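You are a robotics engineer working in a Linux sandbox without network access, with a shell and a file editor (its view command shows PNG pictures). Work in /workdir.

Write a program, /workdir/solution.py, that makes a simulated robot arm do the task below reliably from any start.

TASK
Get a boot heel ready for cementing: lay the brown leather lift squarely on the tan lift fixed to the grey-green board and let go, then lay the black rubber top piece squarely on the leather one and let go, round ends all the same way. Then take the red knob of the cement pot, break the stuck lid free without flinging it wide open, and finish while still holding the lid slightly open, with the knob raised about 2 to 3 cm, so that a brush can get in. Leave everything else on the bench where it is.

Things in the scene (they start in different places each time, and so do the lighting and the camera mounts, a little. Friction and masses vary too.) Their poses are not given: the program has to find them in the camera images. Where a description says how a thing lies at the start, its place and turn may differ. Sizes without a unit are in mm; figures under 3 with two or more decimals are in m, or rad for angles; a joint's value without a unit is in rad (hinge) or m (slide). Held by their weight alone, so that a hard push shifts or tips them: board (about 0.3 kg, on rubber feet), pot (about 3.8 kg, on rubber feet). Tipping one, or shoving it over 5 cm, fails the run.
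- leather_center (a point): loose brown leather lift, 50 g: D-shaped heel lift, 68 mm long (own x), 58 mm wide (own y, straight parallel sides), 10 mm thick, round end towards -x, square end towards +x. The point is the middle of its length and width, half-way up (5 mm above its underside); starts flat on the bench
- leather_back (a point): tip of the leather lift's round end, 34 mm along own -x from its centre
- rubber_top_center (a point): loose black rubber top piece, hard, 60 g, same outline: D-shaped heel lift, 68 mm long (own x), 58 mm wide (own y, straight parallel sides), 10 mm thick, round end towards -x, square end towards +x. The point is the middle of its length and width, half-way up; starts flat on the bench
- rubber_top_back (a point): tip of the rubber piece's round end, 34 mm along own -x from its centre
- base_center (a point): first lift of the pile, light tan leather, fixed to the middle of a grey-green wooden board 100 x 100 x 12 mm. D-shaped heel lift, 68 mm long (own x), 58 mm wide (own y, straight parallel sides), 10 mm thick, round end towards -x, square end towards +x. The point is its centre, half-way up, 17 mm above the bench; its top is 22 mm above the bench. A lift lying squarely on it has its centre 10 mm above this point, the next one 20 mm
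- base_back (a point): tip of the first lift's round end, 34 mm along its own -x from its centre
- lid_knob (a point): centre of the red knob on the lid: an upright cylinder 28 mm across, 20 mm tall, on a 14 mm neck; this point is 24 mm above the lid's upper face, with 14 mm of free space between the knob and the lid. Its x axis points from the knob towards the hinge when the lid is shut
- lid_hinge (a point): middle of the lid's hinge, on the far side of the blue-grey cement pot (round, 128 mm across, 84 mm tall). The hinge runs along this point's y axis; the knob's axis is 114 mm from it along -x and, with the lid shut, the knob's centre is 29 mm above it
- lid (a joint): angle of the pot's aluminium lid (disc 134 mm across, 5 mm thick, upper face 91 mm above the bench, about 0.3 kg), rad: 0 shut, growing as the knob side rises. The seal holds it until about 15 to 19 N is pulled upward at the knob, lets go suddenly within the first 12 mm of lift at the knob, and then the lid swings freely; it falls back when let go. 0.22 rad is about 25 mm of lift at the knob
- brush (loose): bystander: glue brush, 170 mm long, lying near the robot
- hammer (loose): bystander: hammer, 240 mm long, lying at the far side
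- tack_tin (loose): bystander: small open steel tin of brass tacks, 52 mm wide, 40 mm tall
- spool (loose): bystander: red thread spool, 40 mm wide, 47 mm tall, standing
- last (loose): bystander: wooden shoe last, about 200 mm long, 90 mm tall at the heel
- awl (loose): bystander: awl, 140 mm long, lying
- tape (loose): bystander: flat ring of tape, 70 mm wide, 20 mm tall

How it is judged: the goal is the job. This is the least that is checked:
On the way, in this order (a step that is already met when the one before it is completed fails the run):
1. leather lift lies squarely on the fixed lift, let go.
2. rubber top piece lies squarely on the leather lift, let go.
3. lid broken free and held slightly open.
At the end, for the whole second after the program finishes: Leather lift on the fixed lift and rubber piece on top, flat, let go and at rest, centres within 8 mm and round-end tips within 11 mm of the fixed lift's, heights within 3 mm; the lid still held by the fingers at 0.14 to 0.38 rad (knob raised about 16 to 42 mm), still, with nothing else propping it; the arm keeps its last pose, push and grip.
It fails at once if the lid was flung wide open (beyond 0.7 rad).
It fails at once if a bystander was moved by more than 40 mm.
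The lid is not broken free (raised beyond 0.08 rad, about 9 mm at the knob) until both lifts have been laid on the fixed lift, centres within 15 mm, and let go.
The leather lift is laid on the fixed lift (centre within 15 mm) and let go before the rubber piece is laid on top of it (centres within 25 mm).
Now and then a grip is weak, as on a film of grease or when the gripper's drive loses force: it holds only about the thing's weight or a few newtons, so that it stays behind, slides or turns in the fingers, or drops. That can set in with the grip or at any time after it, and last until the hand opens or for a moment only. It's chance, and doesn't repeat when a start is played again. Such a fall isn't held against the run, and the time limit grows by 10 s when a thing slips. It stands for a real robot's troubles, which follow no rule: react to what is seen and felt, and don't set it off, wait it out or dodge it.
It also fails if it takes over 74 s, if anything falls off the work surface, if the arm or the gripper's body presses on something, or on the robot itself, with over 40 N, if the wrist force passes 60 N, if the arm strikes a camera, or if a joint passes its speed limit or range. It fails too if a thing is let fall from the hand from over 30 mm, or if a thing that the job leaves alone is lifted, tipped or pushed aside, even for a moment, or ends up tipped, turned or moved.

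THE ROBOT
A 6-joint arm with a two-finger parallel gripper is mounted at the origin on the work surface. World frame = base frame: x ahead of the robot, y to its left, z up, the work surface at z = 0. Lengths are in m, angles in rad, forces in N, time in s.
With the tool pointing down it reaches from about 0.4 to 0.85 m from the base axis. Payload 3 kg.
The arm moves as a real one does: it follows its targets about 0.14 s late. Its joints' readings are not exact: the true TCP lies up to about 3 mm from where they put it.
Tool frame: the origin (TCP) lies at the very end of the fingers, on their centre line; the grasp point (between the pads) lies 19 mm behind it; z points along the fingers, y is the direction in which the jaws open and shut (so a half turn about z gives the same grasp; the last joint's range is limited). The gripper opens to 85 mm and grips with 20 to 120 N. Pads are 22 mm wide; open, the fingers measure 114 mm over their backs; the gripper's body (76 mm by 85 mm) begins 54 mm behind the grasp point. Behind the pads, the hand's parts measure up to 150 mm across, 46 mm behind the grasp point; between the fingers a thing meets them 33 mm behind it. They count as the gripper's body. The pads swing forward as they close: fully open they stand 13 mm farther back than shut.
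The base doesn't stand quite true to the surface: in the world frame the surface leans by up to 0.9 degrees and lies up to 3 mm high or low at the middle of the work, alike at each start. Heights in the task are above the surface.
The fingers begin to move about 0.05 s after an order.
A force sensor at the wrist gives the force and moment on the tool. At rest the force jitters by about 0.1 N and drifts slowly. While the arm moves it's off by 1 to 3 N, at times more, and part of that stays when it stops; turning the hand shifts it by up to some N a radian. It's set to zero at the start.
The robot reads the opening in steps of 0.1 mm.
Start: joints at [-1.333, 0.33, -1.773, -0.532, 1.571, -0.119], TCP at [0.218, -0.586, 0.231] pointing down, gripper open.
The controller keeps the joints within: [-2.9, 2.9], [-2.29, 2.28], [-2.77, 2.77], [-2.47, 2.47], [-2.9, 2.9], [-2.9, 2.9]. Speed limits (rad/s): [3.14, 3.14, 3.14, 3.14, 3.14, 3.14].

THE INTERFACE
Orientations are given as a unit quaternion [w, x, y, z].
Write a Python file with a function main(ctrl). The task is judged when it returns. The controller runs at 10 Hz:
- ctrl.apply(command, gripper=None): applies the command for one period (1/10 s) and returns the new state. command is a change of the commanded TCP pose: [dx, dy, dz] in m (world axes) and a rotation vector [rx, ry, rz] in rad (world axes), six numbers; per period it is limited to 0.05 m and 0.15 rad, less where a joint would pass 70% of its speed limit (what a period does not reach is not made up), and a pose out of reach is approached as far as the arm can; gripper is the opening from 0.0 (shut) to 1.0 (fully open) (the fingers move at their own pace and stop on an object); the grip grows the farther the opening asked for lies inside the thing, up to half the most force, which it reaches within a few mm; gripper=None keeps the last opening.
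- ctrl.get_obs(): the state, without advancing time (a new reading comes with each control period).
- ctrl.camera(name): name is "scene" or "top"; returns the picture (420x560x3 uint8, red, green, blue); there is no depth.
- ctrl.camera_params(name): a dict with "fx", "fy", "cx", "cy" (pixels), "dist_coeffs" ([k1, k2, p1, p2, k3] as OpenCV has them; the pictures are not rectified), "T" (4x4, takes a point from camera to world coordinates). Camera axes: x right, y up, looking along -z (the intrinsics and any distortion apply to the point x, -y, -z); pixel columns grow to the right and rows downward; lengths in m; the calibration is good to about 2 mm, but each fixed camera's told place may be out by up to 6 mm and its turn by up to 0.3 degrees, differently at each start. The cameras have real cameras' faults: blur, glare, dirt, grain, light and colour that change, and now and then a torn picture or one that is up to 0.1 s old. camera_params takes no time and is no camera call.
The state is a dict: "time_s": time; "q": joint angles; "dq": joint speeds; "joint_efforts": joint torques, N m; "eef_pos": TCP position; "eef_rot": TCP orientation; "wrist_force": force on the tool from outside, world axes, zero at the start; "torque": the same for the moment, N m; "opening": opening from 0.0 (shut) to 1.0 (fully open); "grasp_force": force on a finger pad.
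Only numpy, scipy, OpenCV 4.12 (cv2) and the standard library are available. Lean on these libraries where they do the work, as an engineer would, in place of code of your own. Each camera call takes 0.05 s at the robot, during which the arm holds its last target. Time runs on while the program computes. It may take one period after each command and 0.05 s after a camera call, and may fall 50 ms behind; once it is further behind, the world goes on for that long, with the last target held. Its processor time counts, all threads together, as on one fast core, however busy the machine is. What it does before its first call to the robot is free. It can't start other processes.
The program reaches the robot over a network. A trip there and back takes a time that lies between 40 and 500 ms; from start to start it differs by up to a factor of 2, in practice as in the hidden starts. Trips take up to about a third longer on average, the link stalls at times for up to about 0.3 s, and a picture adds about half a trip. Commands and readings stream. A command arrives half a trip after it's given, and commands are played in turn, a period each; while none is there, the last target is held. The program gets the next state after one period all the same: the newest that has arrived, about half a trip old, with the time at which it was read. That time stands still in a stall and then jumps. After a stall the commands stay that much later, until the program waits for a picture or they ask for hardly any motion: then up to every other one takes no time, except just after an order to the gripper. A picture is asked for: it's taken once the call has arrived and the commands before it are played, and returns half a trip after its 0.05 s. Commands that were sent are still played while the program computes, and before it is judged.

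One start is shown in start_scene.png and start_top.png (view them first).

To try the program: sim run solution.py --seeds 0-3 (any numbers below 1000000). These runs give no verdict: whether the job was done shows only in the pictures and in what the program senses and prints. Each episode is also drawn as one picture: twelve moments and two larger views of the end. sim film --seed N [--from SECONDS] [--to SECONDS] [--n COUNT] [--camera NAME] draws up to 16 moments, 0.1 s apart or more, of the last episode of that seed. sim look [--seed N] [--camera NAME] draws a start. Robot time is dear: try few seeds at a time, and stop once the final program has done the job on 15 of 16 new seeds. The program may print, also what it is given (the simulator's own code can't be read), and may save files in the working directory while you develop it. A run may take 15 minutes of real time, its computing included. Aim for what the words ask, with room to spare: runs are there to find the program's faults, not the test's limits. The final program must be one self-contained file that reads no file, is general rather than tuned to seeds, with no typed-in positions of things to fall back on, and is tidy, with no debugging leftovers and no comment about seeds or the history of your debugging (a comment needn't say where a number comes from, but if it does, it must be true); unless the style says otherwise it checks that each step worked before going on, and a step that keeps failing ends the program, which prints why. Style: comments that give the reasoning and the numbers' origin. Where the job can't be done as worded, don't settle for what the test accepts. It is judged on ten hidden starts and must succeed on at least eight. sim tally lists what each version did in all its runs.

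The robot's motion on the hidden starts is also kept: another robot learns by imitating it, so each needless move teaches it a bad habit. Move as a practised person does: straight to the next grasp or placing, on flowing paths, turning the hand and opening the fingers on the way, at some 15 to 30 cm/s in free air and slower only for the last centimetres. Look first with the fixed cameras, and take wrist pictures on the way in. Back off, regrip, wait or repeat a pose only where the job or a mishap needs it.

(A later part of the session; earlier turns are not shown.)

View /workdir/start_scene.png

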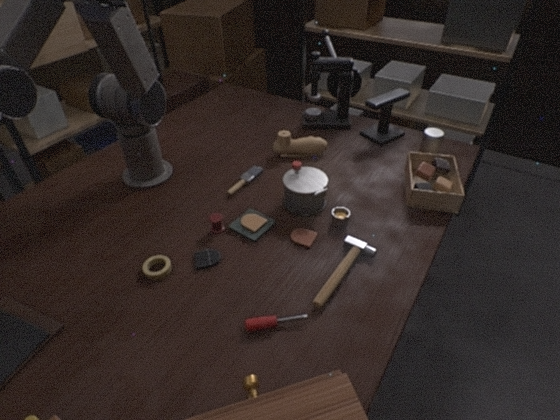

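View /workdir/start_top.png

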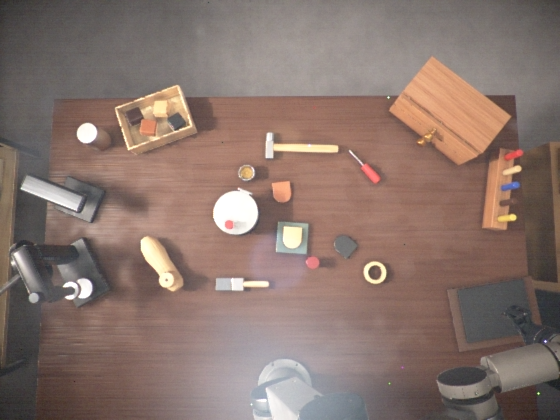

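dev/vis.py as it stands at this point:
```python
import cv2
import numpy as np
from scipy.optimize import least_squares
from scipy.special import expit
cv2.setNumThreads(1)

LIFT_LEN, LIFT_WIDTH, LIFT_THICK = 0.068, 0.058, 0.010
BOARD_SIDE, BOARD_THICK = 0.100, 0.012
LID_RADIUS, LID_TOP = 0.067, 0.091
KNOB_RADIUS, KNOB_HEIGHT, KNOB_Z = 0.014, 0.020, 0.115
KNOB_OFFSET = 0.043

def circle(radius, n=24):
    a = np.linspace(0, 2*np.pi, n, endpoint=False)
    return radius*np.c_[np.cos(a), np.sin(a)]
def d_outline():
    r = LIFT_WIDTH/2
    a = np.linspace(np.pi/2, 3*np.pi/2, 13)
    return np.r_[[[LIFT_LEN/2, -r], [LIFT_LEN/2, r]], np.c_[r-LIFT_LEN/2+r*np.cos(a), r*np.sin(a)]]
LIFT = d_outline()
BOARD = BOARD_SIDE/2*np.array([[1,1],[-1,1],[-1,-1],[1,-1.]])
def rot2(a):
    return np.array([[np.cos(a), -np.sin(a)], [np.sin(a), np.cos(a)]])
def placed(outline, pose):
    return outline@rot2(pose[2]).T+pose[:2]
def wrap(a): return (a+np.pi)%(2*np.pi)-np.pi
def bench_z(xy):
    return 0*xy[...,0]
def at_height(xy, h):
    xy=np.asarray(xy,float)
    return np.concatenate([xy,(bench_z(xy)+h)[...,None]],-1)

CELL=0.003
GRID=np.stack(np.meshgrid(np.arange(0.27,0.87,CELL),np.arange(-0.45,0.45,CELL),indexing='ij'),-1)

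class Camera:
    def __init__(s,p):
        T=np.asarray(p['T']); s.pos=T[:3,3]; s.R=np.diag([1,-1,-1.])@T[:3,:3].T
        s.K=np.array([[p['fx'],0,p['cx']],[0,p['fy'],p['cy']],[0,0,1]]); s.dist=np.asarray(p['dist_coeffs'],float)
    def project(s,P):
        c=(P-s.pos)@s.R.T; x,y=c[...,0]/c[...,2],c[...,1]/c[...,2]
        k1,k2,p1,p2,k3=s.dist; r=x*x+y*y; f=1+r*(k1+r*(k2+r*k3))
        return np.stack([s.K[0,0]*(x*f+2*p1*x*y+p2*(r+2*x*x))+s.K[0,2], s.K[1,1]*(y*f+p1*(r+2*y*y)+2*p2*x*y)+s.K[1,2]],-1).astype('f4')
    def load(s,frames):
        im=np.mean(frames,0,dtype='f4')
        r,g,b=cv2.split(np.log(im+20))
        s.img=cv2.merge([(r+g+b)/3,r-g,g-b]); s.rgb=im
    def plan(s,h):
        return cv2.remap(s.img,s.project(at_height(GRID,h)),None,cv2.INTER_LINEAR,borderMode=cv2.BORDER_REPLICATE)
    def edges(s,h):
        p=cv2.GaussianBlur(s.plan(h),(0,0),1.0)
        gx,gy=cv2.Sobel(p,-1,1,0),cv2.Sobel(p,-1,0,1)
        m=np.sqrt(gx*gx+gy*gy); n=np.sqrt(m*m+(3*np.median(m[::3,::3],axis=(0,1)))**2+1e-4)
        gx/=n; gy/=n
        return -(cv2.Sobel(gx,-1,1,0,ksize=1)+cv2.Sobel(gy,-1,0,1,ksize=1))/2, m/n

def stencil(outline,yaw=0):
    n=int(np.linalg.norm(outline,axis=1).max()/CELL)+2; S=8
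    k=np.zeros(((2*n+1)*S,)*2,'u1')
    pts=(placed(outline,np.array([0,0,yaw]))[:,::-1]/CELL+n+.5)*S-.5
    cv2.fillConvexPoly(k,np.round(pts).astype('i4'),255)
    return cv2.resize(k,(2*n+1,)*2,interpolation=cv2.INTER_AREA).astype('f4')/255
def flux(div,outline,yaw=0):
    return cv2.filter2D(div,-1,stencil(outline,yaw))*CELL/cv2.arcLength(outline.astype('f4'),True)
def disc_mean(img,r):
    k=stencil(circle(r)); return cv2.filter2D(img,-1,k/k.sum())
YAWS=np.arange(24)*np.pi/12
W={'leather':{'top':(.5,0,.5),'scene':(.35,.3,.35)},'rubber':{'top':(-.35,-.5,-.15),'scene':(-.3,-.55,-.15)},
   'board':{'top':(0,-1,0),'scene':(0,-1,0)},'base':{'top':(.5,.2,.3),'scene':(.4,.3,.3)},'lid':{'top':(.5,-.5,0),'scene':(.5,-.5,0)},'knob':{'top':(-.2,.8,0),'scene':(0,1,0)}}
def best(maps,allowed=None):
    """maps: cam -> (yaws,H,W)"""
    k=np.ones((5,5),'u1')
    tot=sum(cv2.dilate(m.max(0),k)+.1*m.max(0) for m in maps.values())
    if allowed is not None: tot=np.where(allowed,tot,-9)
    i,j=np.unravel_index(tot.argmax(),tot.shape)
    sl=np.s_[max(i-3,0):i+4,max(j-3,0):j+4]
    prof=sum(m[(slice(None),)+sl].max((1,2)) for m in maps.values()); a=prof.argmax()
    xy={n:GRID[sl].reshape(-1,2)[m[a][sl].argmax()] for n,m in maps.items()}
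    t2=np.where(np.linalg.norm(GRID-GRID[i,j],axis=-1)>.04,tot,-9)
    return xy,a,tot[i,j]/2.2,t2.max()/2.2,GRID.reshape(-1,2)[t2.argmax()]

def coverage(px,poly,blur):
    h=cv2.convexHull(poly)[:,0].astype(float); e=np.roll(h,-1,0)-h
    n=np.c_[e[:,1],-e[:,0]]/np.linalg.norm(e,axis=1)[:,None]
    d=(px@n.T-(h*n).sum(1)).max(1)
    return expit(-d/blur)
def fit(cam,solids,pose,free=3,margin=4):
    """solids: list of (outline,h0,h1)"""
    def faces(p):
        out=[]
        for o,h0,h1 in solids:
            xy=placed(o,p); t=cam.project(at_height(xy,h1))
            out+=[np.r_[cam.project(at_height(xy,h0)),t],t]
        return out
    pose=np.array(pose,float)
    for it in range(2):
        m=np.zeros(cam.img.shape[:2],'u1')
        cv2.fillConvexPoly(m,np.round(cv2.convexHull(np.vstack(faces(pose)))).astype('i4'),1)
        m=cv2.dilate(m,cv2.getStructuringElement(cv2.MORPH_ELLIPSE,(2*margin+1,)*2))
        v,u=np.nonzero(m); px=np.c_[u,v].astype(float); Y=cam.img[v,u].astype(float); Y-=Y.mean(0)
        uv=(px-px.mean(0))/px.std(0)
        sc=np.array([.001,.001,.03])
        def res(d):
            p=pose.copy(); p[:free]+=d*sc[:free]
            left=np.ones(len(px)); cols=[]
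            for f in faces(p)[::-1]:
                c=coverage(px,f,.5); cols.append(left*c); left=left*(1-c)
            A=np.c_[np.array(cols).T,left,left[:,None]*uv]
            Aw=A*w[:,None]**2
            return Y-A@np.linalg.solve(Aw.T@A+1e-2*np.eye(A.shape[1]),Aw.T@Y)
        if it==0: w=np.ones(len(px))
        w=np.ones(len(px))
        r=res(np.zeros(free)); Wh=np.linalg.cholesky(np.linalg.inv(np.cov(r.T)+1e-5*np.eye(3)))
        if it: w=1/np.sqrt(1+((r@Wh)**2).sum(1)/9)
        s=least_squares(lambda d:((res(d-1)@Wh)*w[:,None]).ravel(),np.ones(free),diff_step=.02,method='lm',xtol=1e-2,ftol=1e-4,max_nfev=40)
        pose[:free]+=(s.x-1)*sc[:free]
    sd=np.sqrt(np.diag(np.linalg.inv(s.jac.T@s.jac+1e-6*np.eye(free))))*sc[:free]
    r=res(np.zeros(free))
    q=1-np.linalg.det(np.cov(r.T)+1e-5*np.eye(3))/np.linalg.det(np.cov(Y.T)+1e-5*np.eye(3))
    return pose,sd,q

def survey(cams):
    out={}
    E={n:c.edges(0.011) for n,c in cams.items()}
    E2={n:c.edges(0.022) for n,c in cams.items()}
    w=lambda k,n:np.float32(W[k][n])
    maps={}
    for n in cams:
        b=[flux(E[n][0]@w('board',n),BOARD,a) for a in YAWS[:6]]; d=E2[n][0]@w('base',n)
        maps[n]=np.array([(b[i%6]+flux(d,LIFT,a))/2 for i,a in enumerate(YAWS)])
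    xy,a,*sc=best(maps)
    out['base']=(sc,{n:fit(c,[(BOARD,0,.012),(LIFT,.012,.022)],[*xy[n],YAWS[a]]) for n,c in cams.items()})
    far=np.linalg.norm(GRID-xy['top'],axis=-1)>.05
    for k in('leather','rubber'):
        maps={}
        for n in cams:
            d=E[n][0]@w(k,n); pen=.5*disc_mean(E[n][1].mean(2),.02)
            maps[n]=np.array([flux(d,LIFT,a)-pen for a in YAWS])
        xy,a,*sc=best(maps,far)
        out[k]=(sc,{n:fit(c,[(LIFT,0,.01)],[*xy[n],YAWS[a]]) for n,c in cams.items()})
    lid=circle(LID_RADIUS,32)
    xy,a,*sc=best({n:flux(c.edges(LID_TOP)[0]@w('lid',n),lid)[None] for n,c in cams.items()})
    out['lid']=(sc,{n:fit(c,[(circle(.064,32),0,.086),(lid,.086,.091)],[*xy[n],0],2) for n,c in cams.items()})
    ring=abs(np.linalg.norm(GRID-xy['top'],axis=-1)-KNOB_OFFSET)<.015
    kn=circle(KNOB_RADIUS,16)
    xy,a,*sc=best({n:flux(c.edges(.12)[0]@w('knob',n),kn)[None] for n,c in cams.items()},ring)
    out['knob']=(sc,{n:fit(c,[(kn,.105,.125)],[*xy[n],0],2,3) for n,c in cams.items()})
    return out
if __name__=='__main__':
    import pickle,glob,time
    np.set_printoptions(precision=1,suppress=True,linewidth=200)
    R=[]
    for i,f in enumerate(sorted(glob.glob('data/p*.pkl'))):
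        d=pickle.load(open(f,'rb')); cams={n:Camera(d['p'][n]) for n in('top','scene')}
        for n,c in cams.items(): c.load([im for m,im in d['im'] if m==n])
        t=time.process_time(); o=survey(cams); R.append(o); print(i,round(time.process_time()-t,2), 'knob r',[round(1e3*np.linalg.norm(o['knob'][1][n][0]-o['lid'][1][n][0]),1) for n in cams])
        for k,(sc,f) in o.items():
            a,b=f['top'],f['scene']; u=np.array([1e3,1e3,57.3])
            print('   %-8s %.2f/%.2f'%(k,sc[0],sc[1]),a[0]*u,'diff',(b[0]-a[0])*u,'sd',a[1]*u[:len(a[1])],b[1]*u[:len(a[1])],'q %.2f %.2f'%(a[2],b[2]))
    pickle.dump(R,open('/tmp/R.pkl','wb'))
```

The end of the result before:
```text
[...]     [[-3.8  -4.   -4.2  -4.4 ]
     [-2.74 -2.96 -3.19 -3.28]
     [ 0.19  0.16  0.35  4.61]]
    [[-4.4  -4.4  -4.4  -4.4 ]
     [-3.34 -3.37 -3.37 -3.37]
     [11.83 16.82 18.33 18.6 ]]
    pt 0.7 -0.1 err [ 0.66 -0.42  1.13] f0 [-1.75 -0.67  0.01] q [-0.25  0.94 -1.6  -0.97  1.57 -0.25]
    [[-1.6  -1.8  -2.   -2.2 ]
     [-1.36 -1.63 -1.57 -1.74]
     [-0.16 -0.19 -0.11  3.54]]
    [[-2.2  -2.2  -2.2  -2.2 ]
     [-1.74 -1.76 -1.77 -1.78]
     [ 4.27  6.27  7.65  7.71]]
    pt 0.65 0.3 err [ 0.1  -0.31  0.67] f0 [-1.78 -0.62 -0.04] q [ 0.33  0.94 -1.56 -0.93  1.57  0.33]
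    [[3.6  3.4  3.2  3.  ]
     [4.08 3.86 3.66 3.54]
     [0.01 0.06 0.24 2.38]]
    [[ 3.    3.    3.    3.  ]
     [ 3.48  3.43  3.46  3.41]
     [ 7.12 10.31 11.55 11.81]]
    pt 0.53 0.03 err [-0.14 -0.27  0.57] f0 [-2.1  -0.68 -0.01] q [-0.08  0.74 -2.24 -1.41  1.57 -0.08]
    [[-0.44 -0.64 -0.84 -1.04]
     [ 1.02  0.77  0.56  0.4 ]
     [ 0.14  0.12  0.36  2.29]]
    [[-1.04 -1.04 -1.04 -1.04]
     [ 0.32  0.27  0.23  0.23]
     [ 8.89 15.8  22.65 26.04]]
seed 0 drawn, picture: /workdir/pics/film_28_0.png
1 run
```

```bash
cd /workdir; sed -i 's/return 0\*xy\[...,0\]/return -0.002*(xy[...,0]-0.55)+0.013*xy[...,1]/' dev/vis.py
cat > dev/logger.py <<'E'

# ---- dev-only logging wrapper ----
import pickle as _pk, os as _os
class _Log:
    def __init__(s,c):
        s.c=c; s.p={n:c.camera_params(n) for n in('top','scene')}
        s.name='/workdir/log/%s_%d'%(_TAG,int(abs(s.p['top']['T'][0,3]*1e6))%100000); print('log',s.name)
        s.f=open(s.name+'.pkl','wb'); s.w(('params',s.p))
    def w(s,x): _pk.dump(x,s.f); s.f.flush()
    def get_obs(s): return s.c.get_obs()
    def camera_params(s,n): return s.c.camera_params(n)
    def camera(s,n):
        im=s.c.camera(n); s.w(('im',n,im,s.c.get_obs())); return im
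    def apply(s,cmd,gripper=None):
        o=s.c.apply(cmd,gripper); s.w(('step',np.array(cmd),gripper,o)); return o
_main=main
def main(ctrl):
    _main(_Log(ctrl))
E
cat > dev/exp1.py <<'E'
from scipy.spatial.transform import Rotation as Rot
np.set_printoptions(precision=2,suppress=True,linewidth=200)
def setback(w): return 0.0572-np.sqrt(.0575**2-(.037-(.085-w)/2)**2)
def main(ctrl):
    cams={n:Camera(ctrl.camera_params(n)) for n in('top','scene')}
    fr={n:[] for n in cams}
    for n in list(cams)*2: fr[n].append(ctrl.camera(n))
    for n in cams: cams[n].load(fr[n])
    S=survey(cams); P={k:np.r_[(v[1]['top'][0][:2]+v[1]['scene'][0][:2])/2,v[1]['top'][0][2]] for k,v in S.items()}
    P['knob'][:2]=P['lid'][:2]+S['knob'][1]['top'][0][:2]-S['lid'][1]['top'][0][:2]
    o=ctrl.get_obs(); R=Rot.from_quat(o['eef_rot'],scalar_first=True); x=R.apply([1,0,0])
    p=np.r_[o['eef_pos'],np.arctan2(x[1],x[0])]
    def go(t,g=None,v=.02):
        nonlocal p,o
        t=np.array(t);n=max(int(np.linalg.norm((t-p)[:3])/v),4,int(abs(t-p)[3]/.08)); s=np.diff(.5-.5*np.cos(np.linspace(0,np.pi,n+1)))
        for k in s: o=ctrl.apply(np.r_[(t-p)[:3]*k,0,0,(t-p)[3]*k],g)
        p=t
    def hold(n,g=None):
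        nonlocal o
        for k in range(n): o=ctrl.apply(np.zeros(6),g)
    def shots():
        for n in('scene','scene','top'): ctrl.camera(n)
    for lvl,k in enumerate(('leather','rubber')):
        a,b=P[k],P['base']; yb=wrap(b[2]); ya=wrap(a[2])
        if abs(ya)>2.5: ya,yb=wrap(ya+np.pi),wrap(yb+np.pi)
        pa=a[:2]+rot2(a[2])@[.008,0]; pb=b[:2]+rot2(b[2])@[.008,0]
        za=bench_z(pa)+.0035-setback(.058); zb=bench_z(pb)+.0035-setback(.058)+.022+.01*lvl
        go([*pa,.09,ya],1); go([*pa,za,ya],v=.008); hold(2); hold(10,.55); print(k,o['opening']*85,o['grasp_force'],o['wrist_force']); shots()
        go([*pa,.08,ya],v=.01); go([*pb,.08,yb]); go([*pb,zb+.015,yb],v=.01); hold(3); shots()
        go([*pb,zb+.004,yb]); hold(3); shots(); f0=o['wrist_force'][2]
        while o['wrist_force'][2]-f0<1.5 and p[2]>zb-.003:
            o=ctrl.apply([0,0,-.0003,0,0,0]); p[2]-=.0003
        print('touch',(p[2]-zb)*1e3,(o['eef_pos'][2]-zb)*1e3); shots()
        hold(4,1); go([*pb,.1,yb],v=.01)
    kn=P['knob'][:2]; d=P['lid'][:2]-kn; yaw=np.arctan2(d[1],d[0]); d/=np.linalg.norm(d)
    go([*p[:2],.15,p[3]]);go([*kn,.16,yaw],.7); zk=bench_z(kn)+.115
    go([*kn,zk-.014,yaw],v=.008); hold(2); shots(); f0=o['wrist_force'].copy(); j=np.array([-d[1],d[0],0])
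    hold(3,42/85)
    for w in np.arange(41,20,-1):
        f=(o['wrist_force']-f0)@j; m=np.clip(f*.00008,-.001,.001)*(abs(f)>1)
        o=ctrl.apply(np.r_[m*j,0,0,0],w/85); p[:3]+=m*j; print(w,round(o['opening']*85,1),round(o['grasp_force'],1),o['wrist_force']-f0,round(m*1e3,2))
    H=np.r_[kn+d*.114,zk-.029]; r=p[:3]-H; ang=0
    for s in [.005]*12+[.015]*11:
        r2=Rot.from_rotvec(j*s).apply(r); o=ctrl.apply(np.r_[r2-r,j*s]); r=r2; ang+=s
        print(round(ang,3),round((o['eef_pos'][2]-p[2])*1e3,1),round(o['opening']*85,1),round(o['grasp_force'],1),o['wrist_force']-f0)
    for k in range(5): hold(1); print(o['wrist_force']-f0)
    shots()
E
(sed '/^if __name__/,$d' dev/vis.py; cat dev/exp1.py; echo "_TAG='e1'"; cat dev/logger.py) > dev/run_exp1.py; sim run dev/run_exp1.py --seeds 0,1
```

```text
seed 0: ran (40.81 s, 0.82 s of it while the program computed)
  peaks (forces smoothed over 0.04 s; joint_speed as a share of its limit): {'wrist_N': 28.16, 'joint_speed': 0.46}
  printed:
    log /workdir/log/e1_35183
    leather 53.22453161592506 59.53231830149889 [-4.54 -1.99 16.53]
    touch 0.9999999999999836 2.4344898889445723
    rubber 55.28483606557377 58.74466985464096 [-7.85 -0.98 22.68]
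    touch 0.99999999999998 2.077539910226748
    41 42.0 0.0 [ 0.67 -0.38 -0.07] -0.0
    40 41.0 0.0 [ 0.84 -0.42 -0.11] -0.0
    39 40.1 0.0 [ 0.8  -0.48 -0.12] -0.0
    38 39.0 0.0 [ 0.75 -0.46 -0.06] -0.0
    37 38.0 1.3 [ 0.56 -3.17  1.79] -0.0
    36 37.1 4.3 [-1.15 -9.41  6.95] -0.26
    35 36.2 5.1 [ -1.66 -10.78   8.15] -0.74
    34 35.1 6.7 [ -3.25 -14.41  11.76] -0.84
    33 34.1 5.8 [  0.29 -11.9    8.14] -1.0
    32 33.2 6.4 [  0.36 -13.27  10.9 ] -0.95
    31 32.2 7.4 [  0.33 -15.16  14.01] -1.0
    30 31.1 5.0 [ 2.9  -9.97  9.5 ] -1.0
    29 30.1 3.2 [ 3.47 -6.75  5.39] -0.82
    28 29.1 1.0 [ 2.17 -2.49  1.31] -0.57
    27 28.0 0.4 [0.99 0.36 0.18] -0.22
    26 27.4 14.4 [-6.14  5.47  8.33] 0.0
    25 26.7 33.9 [-12.04   6.94  15.6 ] 0.49
    24 26.2 54.9 [-14.74   6.37  21.37] 0.67
    23 26.1 57.6 [-15.11   6.16  22.21] 0.65
    22 26.1 57.6 [-15.1    6.28  22.18] 0.63
    21 26.1 57.6 [-15.08   6.23  22.3 ] 0.64
    0.005 -0.4 26.1 57.6 [-15.08   6.26  22.23]
    0.01 -0.4 26.1 57.6 [-15.1    6.27  22.24]
    0.015 -0.4 26.1 57.7 [ 3.79  9.6  18.58]
    0.02 -0.3 26.1 58.2 [ 8.49 10.13 10.63]
    0.025 -0.2 26.0 58.6 [10.7   8.29  4.44]
    0.03 -0.1 26.0 58.9 [12.8   6.07 -0.09]
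    0.035 0.0 26.0 59.1 [12.86  4.32 -3.67]
    0.04 0.4 26.0 59.1 [12.86  3.26 -4.05]
    0.045 0.9 26.0 59.1 [13.13  3.19 -4.87]
    0.05 1.3 26.0 59.2 [12.14  2.4  -5.68]
    0.055 1.6 26.0 59.3 [12.05  2.19 -6.75]
    0.06 2.0 26.0 59.4 [11.48  1.71 -7.99]
    0.075 2.4 26.0 59.4 [11.2   1.38 -9.75]
    0.09 3.0 26.0 59.5 [ 10.07   1.05 -11.64]
    0.105 4.0 26.0 59.7 [  9.7    0.42 -12.64]
    0.12 5.4 26.0 60.2 [ 6.26 -1.14 -8.1 ]
    0.135 7.1 26.0 60.8 [ 1.34 -4.02 -1.42]
    0.15 8.8 26.0 61.2 [-1.65 -5.73  1.81]
    0.165 10.4 26.0 61.2 [-2.4  -6.6   2.05]
    0.18 12.1 26.0 61.2 [-2.95 -9.07  2.59]
    0.195 13.5 26.0 61.3 [-4.78 -7.76  3.86]
    0.21 15.1 26.0 61.3 [-6.17 -7.48  4.23]
    0.225 16.4 26.0 61.3 [-7.25 -7.43  5.26]
    [-8.51 -7.36  5.48]
    [-8.46 -7.34  6.15]
    [-8.44 -7.78  5.98]
    [-8.15 -7.55  5.98]
    [-8.23 -7.53  5.89]
seed 1: ran (35.06 s, 0.89 s of it while the program computed)
  peaks (forces smoothed over 0.04 s; joint_speed as a share of its limit): {'wrist_N': 31.98, 'joint_speed': 0.44}
  printed:
    log /workdir/log/e1_17678
    leather 53.453454332552695 59.638879001140594 [-3.73  3.53 16.41]
    touch 0.9999999999999836 2.167314023346873
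    rubber 55.28483606557377 59.416006207466125 [-8.1  -4.79 19.12]
    touch 0.39999999999997676 1.8528829303184544
    41 42.0 0.0 [ 0.54 -0.16  0.47] -0.0
    40 41.0 0.0 [ 0.47 -0.14  0.44] -0.0
    39 39.9 0.0 [ 0.56 -0.15  0.45] -0.0
    38 39.0 0.0 [ 0.42 -0.13  0.38] -0.0
    37 38.0 0.0 [ 0.49 -0.18  0.4 ] -0.0
    36 37.0 0.0 [ 0.43 -0.12  0.5 ] -0.0
    35 36.1 0.0 [ 0.4  -0.07  0.49] -0.0
    34 35.0 0.0 [0.46 0.01 0.44] 0.0
    33 34.0 0.0 [0.45 0.04 0.44] 0.0
    32 33.0 0.0 [ 0.38 -0.02  0.38] 0.0
    31 32.0 0.0 [ 0.52 -0.04  0.52] 0.0
    30 31.0 0.0 [ 0.49 -0.11  0.36] 0.0
    29 30.1 2.3 [-2.44 -4.07  2.97] 0.0
    28 29.2 5.8 [-7.47 -9.84  7.11] -0.36
    27 28.2 5.8 [ -4.28 -11.03  11.51] -0.91
    26 27.4 14.6 [ -6.16 -12.85  16.97] -0.94
    25 26.8 33.6 [ -3.77 -11.79  20.9 ] -1.0
    24 26.2 54.0 [ -0.07 -10.41  24.46] -0.99
    23 26.1 57.8 [ 5.26 -8.19 25.4 ] -0.81
    22 26.1 57.9 [10.44 -5.18 26.63] -0.54
    21 26.1 58.1 [12.84 -3.34 28.22] -0.21
    0.005 0.2 26.1 58.3 [13.57 -2.1  29.77]
    0.01 0.5 26.0 57.9 [13.95 -2.14 15.91]
    0.015 0.5 26.0 59.0 [16.27  6.86 15.88]
    0.02 0.4 26.0 59.8 [18.44  8.09 22.8 ]
    0.025 0.6 26.0 59.4 [18.72  8.79 18.44]
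    0.03 0.6 26.0 59.1 [17.9   8.06 15.78]
    0.035 0.6 26.0 58.9 [17.21  7.35 13.45]
    0.04 0.7 26.0 58.7 [16.56  7.47 10.59]
    0.045 0.8 26.0 58.5 [15.79  7.52  7.89]
    0.05 0.9 26.0 58.6 [14.65  7.18  5.23]
    0.055 0.9 26.0 58.7 [13.7   7.18  2.52]
    0.06 1.0 26.0 58.9 [12.67  6.87  0.19]
    0.075 1.2 26.0 58.9 [12.18  6.85 -0.  ]
    0.09 1.8 26.0 58.9 [ 9.7   6.35 -0.79]
    0.105 2.8 26.0 59.1 [ 8.41  5.78 -4.18]
    0.12 3.8 25.9 59.3 [ 7.48  5.01 -7.32]
    0.135 4.8 25.9 59.5 [ 5.19  4.88 -8.83]
    0.15 6.0 25.9 59.6 [ 3.61  4.45 -9.57]
    0.165 8.0 25.9 60.4 [-4.5   1.22  0.04]
    0.18 11.3 25.9 60.9 [-12.57  -0.89   5.76]
    0.195 13.1 25.9 60.9 [-13.26  -0.54   6.06]
    0.21 14.8 25.9 60.9 [-13.76  -0.21   6.3 ]
    0.225 16.4 25.9 60.9 [-13.61  -0.58   7.13]
    [-13.82  -0.56   7.3 ]
    [-13.87  -0.62   7.25]
    [-13.76  -0.73   7.13]
    [-13.68  -0.79   7.07]
    [-13.82  -0.86   7.09]
seed 0 drawn, picture: /workdir/pics/film_30_0.png
seed 1 drawn, picture: /workdir/pics/film_30_1.png
2 run
```

```bash
cd /workdir; cat > dev/lg.py <<'E'
import pickle,numpy as np
def read(f):
    out=[];h=open(f,'rb')
    while True:
        try: out.append(pickle.load(h))
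        except EOFError: return out
E
cat > dev/v1.py <<'E'
import sys; sys.path.insert(0,'dev')
from lg import *; from vis import *
np.set_printoptions(precision=2,suppress=True,linewidth=200)
rows=[]
for f in('log/e1_35183.pkl','log/e1_17678.pkl'):
    L=read(f); cams={n:Camera(p) for n,p in L[0][1].items()}
    ims=[x for x in L if x[0]=='im'][4:]
    for n,off in(('scene',0),('top',2)):
        r=[]
        for i in(0,1,2,3,5,6,7,8):
            x=ims[3*i+off]; im=x[2].astype('f4')
            if n=='scene': im=(im+ims[3*i+1][2])/2
            u,v=cams[n].project(x[3]['eef_pos']).round().astype(int)
            c=im[v-35:v+25,u-30:u+30,::-1]; c=np.clip((c-c.min())/(np.percentile(c,99)-c.min()),0,1)**.8*255
            r.append(cv2.resize(c.astype('u1'),None,fx=4,fy=4,interpolation=cv2.INTER_CUBIC))
        rows.append(cv2.hconcat(r))
    st=[x for x in L if x[0]=='step']; p=np.cumsum([x[1][:3] for x in st],0)+st[0][3]['eef_pos']
    for x,q in list(zip(st,p))[-32::2]: print(x[3]['time_s'],(x[3]['eef_pos']-q)*1e3,x[3]['wrist_force'],x[3]['torque'])
cv2.imwrite('/tmp/h.png',cv2.vconcat(rows))
E
python3 dev/v1.py
```

View /tmp/h.png

View /workdir/pics/film_30_0.png

```text
35.95 [-1.1   2.06 -0.37] [-17.37   5.78  21.54] [1.23 2.81 0.04]
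36.1417 [-0.93  0.8  -0.35] [-17.72   5.69  22.35] [1.21 2.88 0.04]
36.3417 [-0.94  0.17 -0.92] [-17.7    5.67  22.4 ] [1.22 2.88 0.06]
36.55 [-1.53  0.04 -2.1 ] [ 1.16  9.01 18.74] [ 1.86 -0.53  0.01]
36.75 [-2.13 -0.11 -3.04] [8.08 7.7  4.6 ] [ 1.63 -1.93  0.04]
36.95 [-2.94 -0.29 -3.95] [10.24  3.73 -3.51] [ 0.91 -2.38  0.09]
37.15 [-3.13 -0.32 -4.21] [10.5   2.6  -4.71] [ 0.81 -2.53  0.1 ]
37.3417 [-3.49 -0.38 -4.62] [ 9.43  1.6  -6.58] [ 0.67 -2.35  0.08]
37.55 [-4.07 -0.48 -6.1 ] [ 8.57  0.79 -9.58] [ 0.63 -2.31  0.09]
37.75 [-4.88 -0.6  -7.85] [  7.08  -0.18 -12.48] [ 0.53 -2.19  0.08]
37.9417 [-4.99 -0.55 -8.07] [-1.28 -4.61 -1.26] [-0.25 -0.55  0.15]
38.1417 [-5.14 -0.53 -8.11] [-5.02 -7.19  2.21] [-0.63  0.16  0.2 ]
38.3417 [-5.4  -0.46 -8.34] [-7.4  -8.35  4.02] [-0.82  0.64  0.3 ]
38.5333 [-5.62 -0.46 -8.64] [-9.87 -8.02  5.42] [-0.81  1.08  0.31]
38.7417 [-4.66 -0.3  -5.76] [-11.08  -7.94   6.31] [-0.81  1.34  0.33]
38.95 [-4.48 -0.26 -5.19] [-10.78  -8.14   6.15] [-0.8   1.31  0.32]
30.275 [0.52 3.32 0.43] [ 0.29 -9.31 24.02] [-2.11  0.02 -0.05]
30.475 [0.49 4.47 0.3 ] [10.81 -4.08 26.19] [-1.2  -1.87 -0.01]
30.675 [ 0.24  4.6  -0.35] [13.93 -1.   29.33] [-0.62 -2.49  0.01]
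30.875 [-0.17  4.16 -1.16] [16.63  7.96 15.44] [ 1.29 -3.04  0.01]
31.0667 [-1.98  3.87 -2.28] [19.09  9.89 18.  ] [ 1.76 -3.61  0.14]
31.275 [-2.74  3.46 -3.32] [17.58  8.45 13.01] [ 1.48 -3.35  0.29]
31.475 [-3.51  3.27 -4.32] [16.16  8.62  7.45] [ 1.48 -3.17  0.36]
31.675 [-4.3   3.08 -5.29] [14.06  8.28  2.08] [ 1.45 -2.94  0.35]
31.8667 [-5.14  2.98 -7.26] [12.54  7.95 -0.44] [ 1.42 -2.79  0.35]
32.075 [-6.07  3.02 -9.06] [ 8.77  6.88 -4.62] [ 1.25 -2.21 -0.06]
32.2667 [ -7.12   2.93 -10.43] [ 5.55  5.98 -9.27] [ 1.02 -1.72 -0.16]
32.4667 [ -7.42   2.93 -10.51] [-4.13  2.32 -0.4 ] [ 0.36  0.2  -0.05]
32.675 [-6.65  2.9  -8.66] [-12.89   0.56   5.62] [0.06 2.08 0.11]
32.875 [-6.66  2.96 -8.63] [-13.24   0.52   6.69] [0.05 2.13 0.12]
33.0667 [-5.7   2.78 -5.93] [-13.51   0.47   6.81] [0.06 2.17 0.15]
33.275 [-5.54  2.74 -5.42] [-13.32   0.31   6.63] [0.07 2.16 0.16]
```

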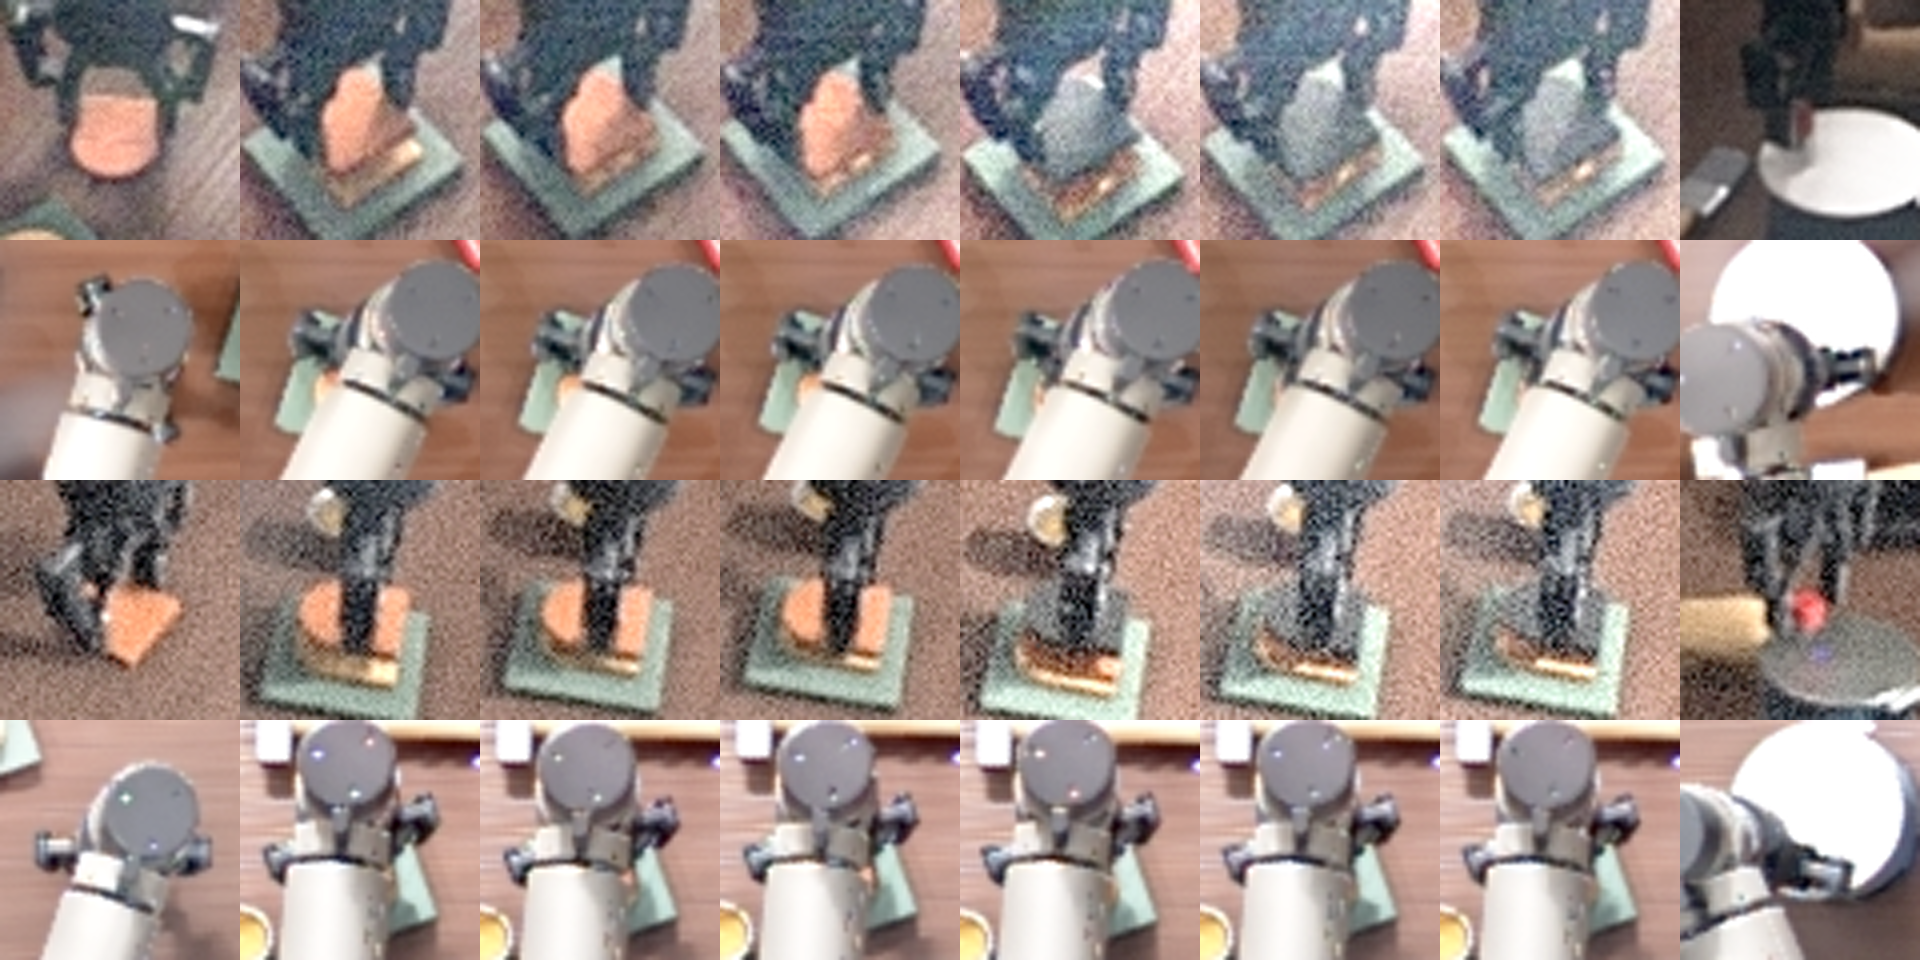

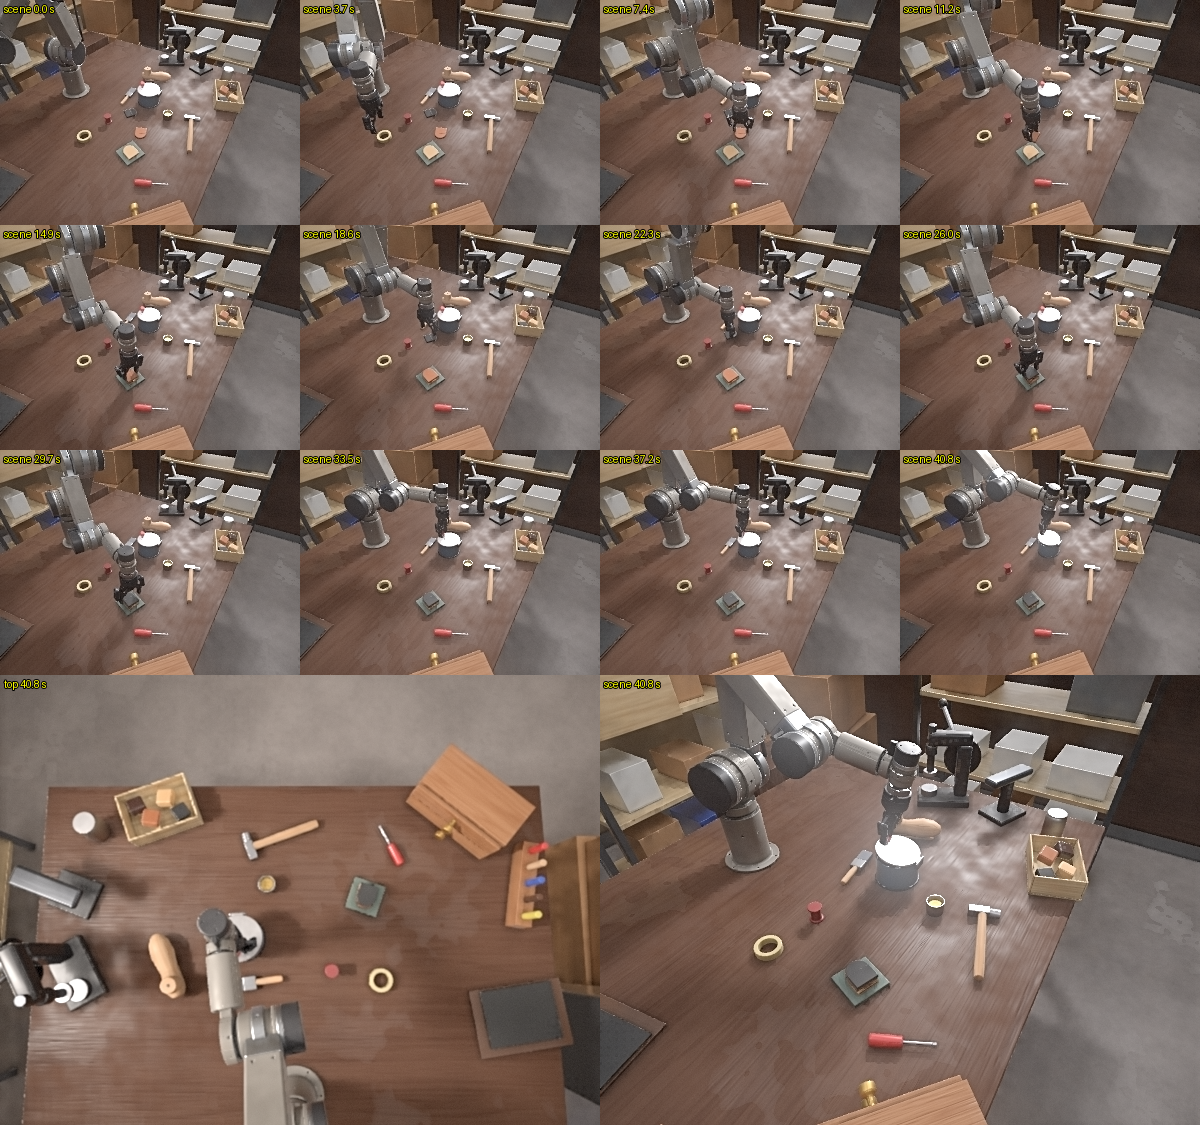

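```bash
cd /workdir; cat > dev/v2.py <<'E'
import sys; sys.path.insert(0,'dev')
from lg import *; from vis import *
np.set_printoptions(precision=2,suppress=True,linewidth=200)
for f in('log/e1_17678.pkl',):
    L=read(f)
    st=[x for x in L if x[0]=='step']; p=np.cumsum([x[1][:3] for x in st],0)+L[1][3]['eef_pos']
    for i,(x,q) in enumerate(zip(st,p)):
        if 38<i<100 or i>245: print(i,'%.2f'%x[3]['time_s'],q*1e3,(x[3]['eef_pos']-q)*1e3,x[3]['wrist_force'],x[2] and round(x[2]*85,1),'%.1f %.1f'%(x[3]['opening']*85,x[3]['grasp_force']))
E
python3 dev/v2.py
```

```text
39 5.33 [ 577.23 -129.49   -2.93] [-1.18  0.13  7.14] [-0.15  1.37 -0.75] None 85.0 0.0
40 5.43 [ 577.23 -129.49   -2.93] [-0.77 -0.01  2.66] [ 0.55  1.07 -0.47] None 85.0 0.0
41 5.53 [ 577.23 -129.49   -2.93] [-0.42 -0.12  0.98] [0.67 1.38 0.13] None 85.0 0.0
42 5.63 [ 577.23 -129.49   -2.93] [-0.21 -0.21  0.6 ] [0.5  1.45 0.11] 46.8 85.0 0.0
43 5.73 [ 577.23 -129.49   -2.93] [-0.11 -0.24  0.56] [0.34 1.41 0.14] 46.8 72.9 0.0
44 5.83 [ 577.23 -129.49   -2.93] [-0.04 -0.27  0.59] [0.38 1.23 0.24] 46.8 58.7 0.1
45 5.93 [ 577.23 -129.49   -2.93] [ 0.79 -0.56  1.31] [-2.95  2.6  14.45] 46.8 53.9 60.1
46 6.03 [ 577.23 -129.49   -2.93] [ 0.87 -0.61  1.38] [-3.54  3.03 15.53] 46.8 53.6 59.8
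47 6.12 [ 577.23 -129.49   -2.93] [ 0.91 -0.61  1.42] [-3.66  3.39 16.4 ] 46.8 53.5 59.7
48 6.23 [ 577.23 -129.49   -2.93] [ 0.89 -0.61  1.39] [-3.65  3.5  16.37] 46.8 53.5 59.6
49 6.33 [ 577.23 -129.49   -2.93] [ 0.9  -0.59  1.37] [-3.65  3.49 16.45] 46.8 53.5 59.6
50 6.43 [ 577.23 -129.49   -2.93] [ 0.9  -0.59  1.39] [-3.6   3.63 16.53] 46.8 53.5 59.6
51 6.53 [ 577.23 -129.49   -2.93] [ 0.9  -0.61  1.39] [-3.73  3.53 16.41] 46.8 53.5 59.6
52 6.99 [ 577.23 -129.49    0.22] [ 0.9  -0.61 -1.77] [-3.68  3.56 16.42] None 53.5 59.6
53 7.09 [ 577.23 -129.49    9.22] [  0.91  -0.62 -10.72] [-2.87  3.36 14.78] None 53.5 59.8
54 7.19 [ 577.23 -129.49   22.67] [  1.5   -0.84 -20.13] [ 0.11  1.66 -1.75] None 53.2 62.9
55 7.29 [ 577.23 -129.49   38.55] [  3.02  -1.39 -24.63] [ 0.58  0.24 -0.93] None 53.1 62.9
56 7.39 [ 577.23 -129.49   54.42] [  3.46  -1.55 -26.42] [ 0.1   0.75 -0.96] None 53.1 62.9
57 7.48 [ 577.23 -129.49   67.88] [  3.63  -1.6  -25.83] [ 0.67  1.24 -0.04] None 53.0 62.8
58 7.59 [ 577.23 -129.49   76.87] [  3.62  -1.61 -18.86] [ 0.32  1.23 -0.52] None 53.0 62.8
59 7.69 [ 577.23 -129.49   80.03] [  2.93  -1.35 -10.64] [0.38 0.82 0.01] None 53.0 62.8
60 7.79 [ 582.1  -124.71   80.03] [-2.81 -5.75 -3.59] [0.09 0.37 0.65] None 53.0 62.8
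61 7.88 [ 595.98 -111.12   80.03] [-17.48 -16.41  -2.4 ] [-0.83  1.09 -1.08] None 53.0 62.8
62 7.98 [616.75 -90.77  80.03] [-30.77 -29.62   1.14] [-0.78  0.59  1.35] None 53.0 62.9
63 8.09 [641.24 -66.77  80.03] [-37.84 -38.42   3.93] [-0.57  1.09 -0.45] None 53.0 62.9
64 8.19 [665.74 -42.77  80.03] [-41.38 -42.4    4.3 ] [ 0.04  2.39 -1.4 ] None 53.0 62.9
65 8.28 [686.5  -22.42  80.03] [-40.66 -41.84   4.44] [-0.51  2.33  0.26] None 53.0 62.9
66 8.39 [700.38  -8.83  80.03] [-30.12 -30.95   4.57] [0.87 1.97 0.06] None 53.0 62.9
67 8.49 [705.25  -4.06  80.03] [-17.06 -17.51   4.62] [ 1.65  2.79 -1.31] None 53.0 62.9
68 8.59 [705.25  -4.06  73.5 ] [-6.12 -6.05 11.05] [ 0.75  3.02 -0.49] None 53.0 62.9
69 8.68 [705.25  -4.06  57.73] [-1.69 -1.61 23.79] [0.96 2.09 0.48] None 53.0 62.8
70 8.79 [705.25  -4.06  41.97] [-2.06 -0.25 26.22] [ 0.58  1.68 -0.73] None 53.0 62.9
71 8.89 [705.25  -4.06  35.44] [-1.09 -0.22 18.54] [ 0.    1.18 -1.31] None 53.0 62.9
72 8.98 [705.25  -4.06  35.44] [-1.15 -0.23  7.46] [ 0.27  1.51 -1.34] None 53.0 62.9
73 9.09 [705.25  -4.06  35.44] [-1.02 -0.26  1.53] [ 0.2   1.54 -1.26] None 53.0 62.9
74 9.19 [705.25  -4.06  35.44] [-0.18 -0.32  0.92] [ 0.49  1.55 -0.15] None 53.0 62.9
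75 9.65 [705.25  -4.06  33.83] [ 0.08 -0.36  2.25] [ 0.37  1.68 -0.19] None 53.0 62.9
76 9.75 [705.25  -4.06  29.94] [ 0.04 -0.38  5.35] [0.27 1.82 0.26] None 53.0 62.9
77 9.85 [705.25  -4.06  26.05] [-0.1  -0.35  6.74] [ 0.23  1.57 -0.06] None 53.0 62.9
78 9.95 [705.25  -4.06  24.44] [-0.39 -0.3   4.63] [ 0.3   1.61 -0.83] None 53.0 62.9
79 10.04 [705.25  -4.06  24.44] [-0.09 -0.34  2.27] [ 0.81  1.56 -0.3 ] None 53.0 62.9
80 10.15 [705.25  -4.06  24.44] [ 0.06 -0.35  1.03] [ 0.53  1.63 -0.19] None 53.0 62.9
81 10.24 [705.25  -4.06  24.44] [ 0.04 -0.39  0.68] [ 0.59  1.64 -0.3 ] None 53.0 62.9
82 10.70 [705.25  -4.06  24.14] [ 0.05 -0.36  0.91] [ 0.56  1.62 -0.25] None 53.0 62.9
83 10.79 [705.25  -4.06  23.84] [ 0.   -0.32  1.06] [ 0.57  1.7  -0.25] None 53.0 62.9
84 10.90 [705.25  -4.06  23.54] [-0.19 -0.37  0.87] [ 0.7   1.75 -0.19] None 53.0 62.9
85 11.00 [705.25  -4.06  23.24] [ 0.09 -0.36  1.19] [ 0.58  1.59 -0.31] None 53.0 62.9
86 11.09 [705.25  -4.06  22.94] [0.01 0.2  1.14] [ 0.33  1.85 -0.42] None 53.0 62.9
87 11.20 [705.25  -4.06  22.64] [-0.03  0.39  1.05] [ 0.47  1.66 -0.41] None 53.0 62.9
88 11.29 [705.25  -4.06  22.34] [-0.06  0.41  1.05] [ 0.48  1.53 -0.5 ] None 53.0 62.9
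89 11.40 [705.25  -4.06  22.04] [-0.12  0.41  0.96] [ 0.55  1.61 -0.52] None 53.0 62.9
90 11.50 [705.25  -4.06  21.74] [-0.14  0.41  0.96] [-0.04  1.5   0.6 ] None 53.0 62.9
91 11.60 [705.25  -4.06  21.44] [-0.06  0.4   1.14] [-1.92  1.85  4.25] None 53.0 63.3
92 12.03 [705.25  -4.06  21.44] [0.43 0.36 1.11] [-2.51  1.74  5.71] 85 53.0 63.8
93 12.13 [705.25  -4.06  21.44] [0.29 0.36 0.77] [0.39 1.55 0.  ] 85 64.8 0.0
94 12.24 [705.25  -4.06  21.44] [0.27 0.38 0.69] [0.51 1.55 0.15] 85 79.4 0.0
95 12.34 [705.25  -4.06  21.44] [0.27 0.37 0.72] [0.48 1.51 0.06] 85 84.9 0.0
96 12.44 [705.25  -4.06  25.33] [ 0.26  0.35 -3.2 ] [0.54 1.53 0.16] None 85.0 0.0
97 12.54 [705.25  -4.06  36.24] [  0.26   0.35 -14.12] [0.44 1.57 0.06] None 85.0 0.0
98 12.64 [705.25  -4.06  51.99] [  0.17   0.37 -25.94] [ 0.35  1.78 -0.67] None 85.0 0.0
99 12.73 [705.25  -4.06  69.48] [  0.75   0.31 -31.95] [0.18 1.15 0.37] None 85.0 0.0
246 29.27 [495.02 305.68 105.11] [-0.21  0.14  0.57] [0.83 1.1  0.  ] 34.0 35.0 0.0
247 29.38 [495.02 305.68 105.11] [-0.2   0.14  0.6 ] [0.81 1.14 0.  ] 33.0 34.0 0.0
248 29.48 [495.02 305.68 105.11] [-0.22  0.11  0.55] [ 0.74  1.08 -0.06] 32.0 33.0 0.0
249 29.57 [495.02 305.68 105.11] [-0.23  0.14  0.56] [0.88 1.06 0.08] 31.0 32.0 0.0
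250 29.68 [495.02 305.68 105.11] [-0.2   0.13  0.58] [ 0.85  0.99 -0.08] 30.0 31.0 0.0
251 29.77 [495.02 305.68 105.11] [-0.15  0.03  0.6 ] [-2.08 -2.97  2.53] 29.0 30.1 2.3
252 29.88 [494.93 305.33 105.11] [-0.04  0.22  0.53] [-7.11 -8.75  6.67] 28.0 29.2 5.8
253 29.98 [494.72 304.45 105.11] [0.04 0.81 0.34] [-3.92 -9.93 11.07] 27.0 28.2 5.8
254 30.07 [494.5  303.53 105.11] [0.23 1.51 0.33] [ -5.8  -11.75  16.53] 26.0 27.4 14.6
255 30.18 [494.27 302.56 105.11] [0.36 2.45 0.34] [ -3.41 -10.69  20.46] 25.0 26.8 33.6
256 30.27 [494.04 301.6  105.11] [0.51 3.36 0.38] [ 0.29 -9.31 24.02] 24.0 26.2 54.0
257 30.37 [493.85 300.81 105.11] [0.53 4.05 0.31] [ 5.62 -7.09 24.96] 23.0 26.1 57.8
258 30.48 [493.73 300.29 105.11] [0.47 4.51 0.25] [10.81 -4.08 26.19] 22.0 26.1 57.9
259 30.57 [493.68 300.09 105.11] [0.39 4.66 0.22] [13.2  -2.25 27.78] 21.0 26.1 58.1
260 30.68 [493.75 300.07 105.68] [ 0.22  4.64 -0.39] [13.93 -1.   29.33] None 26.1 58.3
261 30.77 [493.83 300.05 106.25] [ 0.13  4.65 -0.7 ] [14.31 -1.04 15.48] None 26.0 57.9
262 30.88 [493.91 300.03 106.82] [-0.18  4.2  -1.21] [16.63  7.96 15.44] None 26.0 59.0
263 30.98 [493.99 300.01 107.39] [-1.48  4.   -1.9 ] [18.8   9.18 22.36] None 26.0 59.8
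264 31.07 [494.08 299.99 107.96] [-2.    3.91 -2.32] [19.09  9.89 18.  ] None 26.0 59.4
265 31.17 [494.17 299.97 108.52] [-2.37  3.69 -2.86] [18.26  9.15 15.34] None 26.0 59.1
266 31.27 [494.26 299.95 109.09] [-2.76  3.49 -3.36] [17.58  8.45 13.01] None 26.0 58.9
267 31.38 [494.35 299.92 109.66] [-3.14  3.41 -3.87] [16.93  8.57 10.15] None 26.0 58.7
268 31.48 [494.45 299.9  110.22] [-3.52  3.31 -4.36] [16.16  8.62  7.45] None 26.0 58.5
269 31.57 [494.55 299.88 110.79] [-3.93  3.2  -4.85] [15.01  8.28  4.8 ] None 26.0 58.6
270 31.68 [494.65 299.85 111.35] [-4.31  3.12 -5.34] [14.06  8.28  2.08] None 26.0 58.7
271 31.77 [494.75 299.83 111.92] [-4.68  3.02 -5.8 ] [13.03  7.97 -0.25] None 26.0 58.9
272 31.87 [495.08 299.75 113.61] [-5.15  3.02 -7.3 ] [12.54  7.95 -0.44] None 26.0 58.9
273 31.98 [495.44 299.66 115.3 ] [-5.69  3.09 -8.38] [10.06  7.45 -1.23] None 26.0 58.9
274 32.08 [495.82 299.57 116.98] [-6.08  3.06 -9.1 ] [ 8.77  6.88 -4.62] None 26.0 59.1
275 32.17 [496.22 299.48 118.65] [-6.58  2.95 -9.75] [ 7.84  6.1  -7.76] None 25.9 59.3
276 32.27 [496.65 299.37 120.32] [ -7.13   2.97 -10.47] [ 5.55  5.98 -9.27] None 25.9 59.5
277 32.37 [497.1  299.27 121.98] [ -7.52   2.9  -10.92] [  3.98   5.54 -10.01] None 25.9 59.6
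278 32.47 [497.58 299.15 123.63] [ -7.44   2.97 -10.55] [-4.13  2.32 -0.4 ] None 25.9 60.4
279 32.58 [498.08 299.03 125.28] [-6.64  2.93 -8.86] [-12.21   0.21   5.33] None 25.9 60.9
280 32.67 [498.61 298.91 126.92] [-6.67  2.94 -8.71] [-12.89   0.56   5.62] None 25.9 60.9
281 32.77 [499.15 298.77 128.55] [-6.68  2.97 -8.7 ] [-13.39   0.88   5.86] None 25.9 60.9
282 32.88 [499.73 298.64 130.17] [-6.68  3.   -8.67] [-13.24   0.52   6.69] None 25.9 60.9
283 32.98 [499.73 298.64 130.17] [-6.13  2.9  -7.08] [-13.45   0.53   6.86] None 25.9 60.9
284 33.07 [499.73 298.64 130.17] [-5.71  2.82 -5.97] [-13.51   0.47   6.81] None 25.9 60.9
285 33.17 [499.73 298.64 130.17] [-5.6   2.8  -5.58] [-13.4    0.37   6.7 ] None 25.9 60.9
286 33.27 [499.73 298.64 130.17] [-5.56  2.78 -5.46] [-13.32   0.31   6.63] None 25.9 60.9
287 33.38 [499.73 298.64 130.17] [-5.57  2.79 -5.46] [-13.46   0.23   6.66] None 25.9 60.9
```

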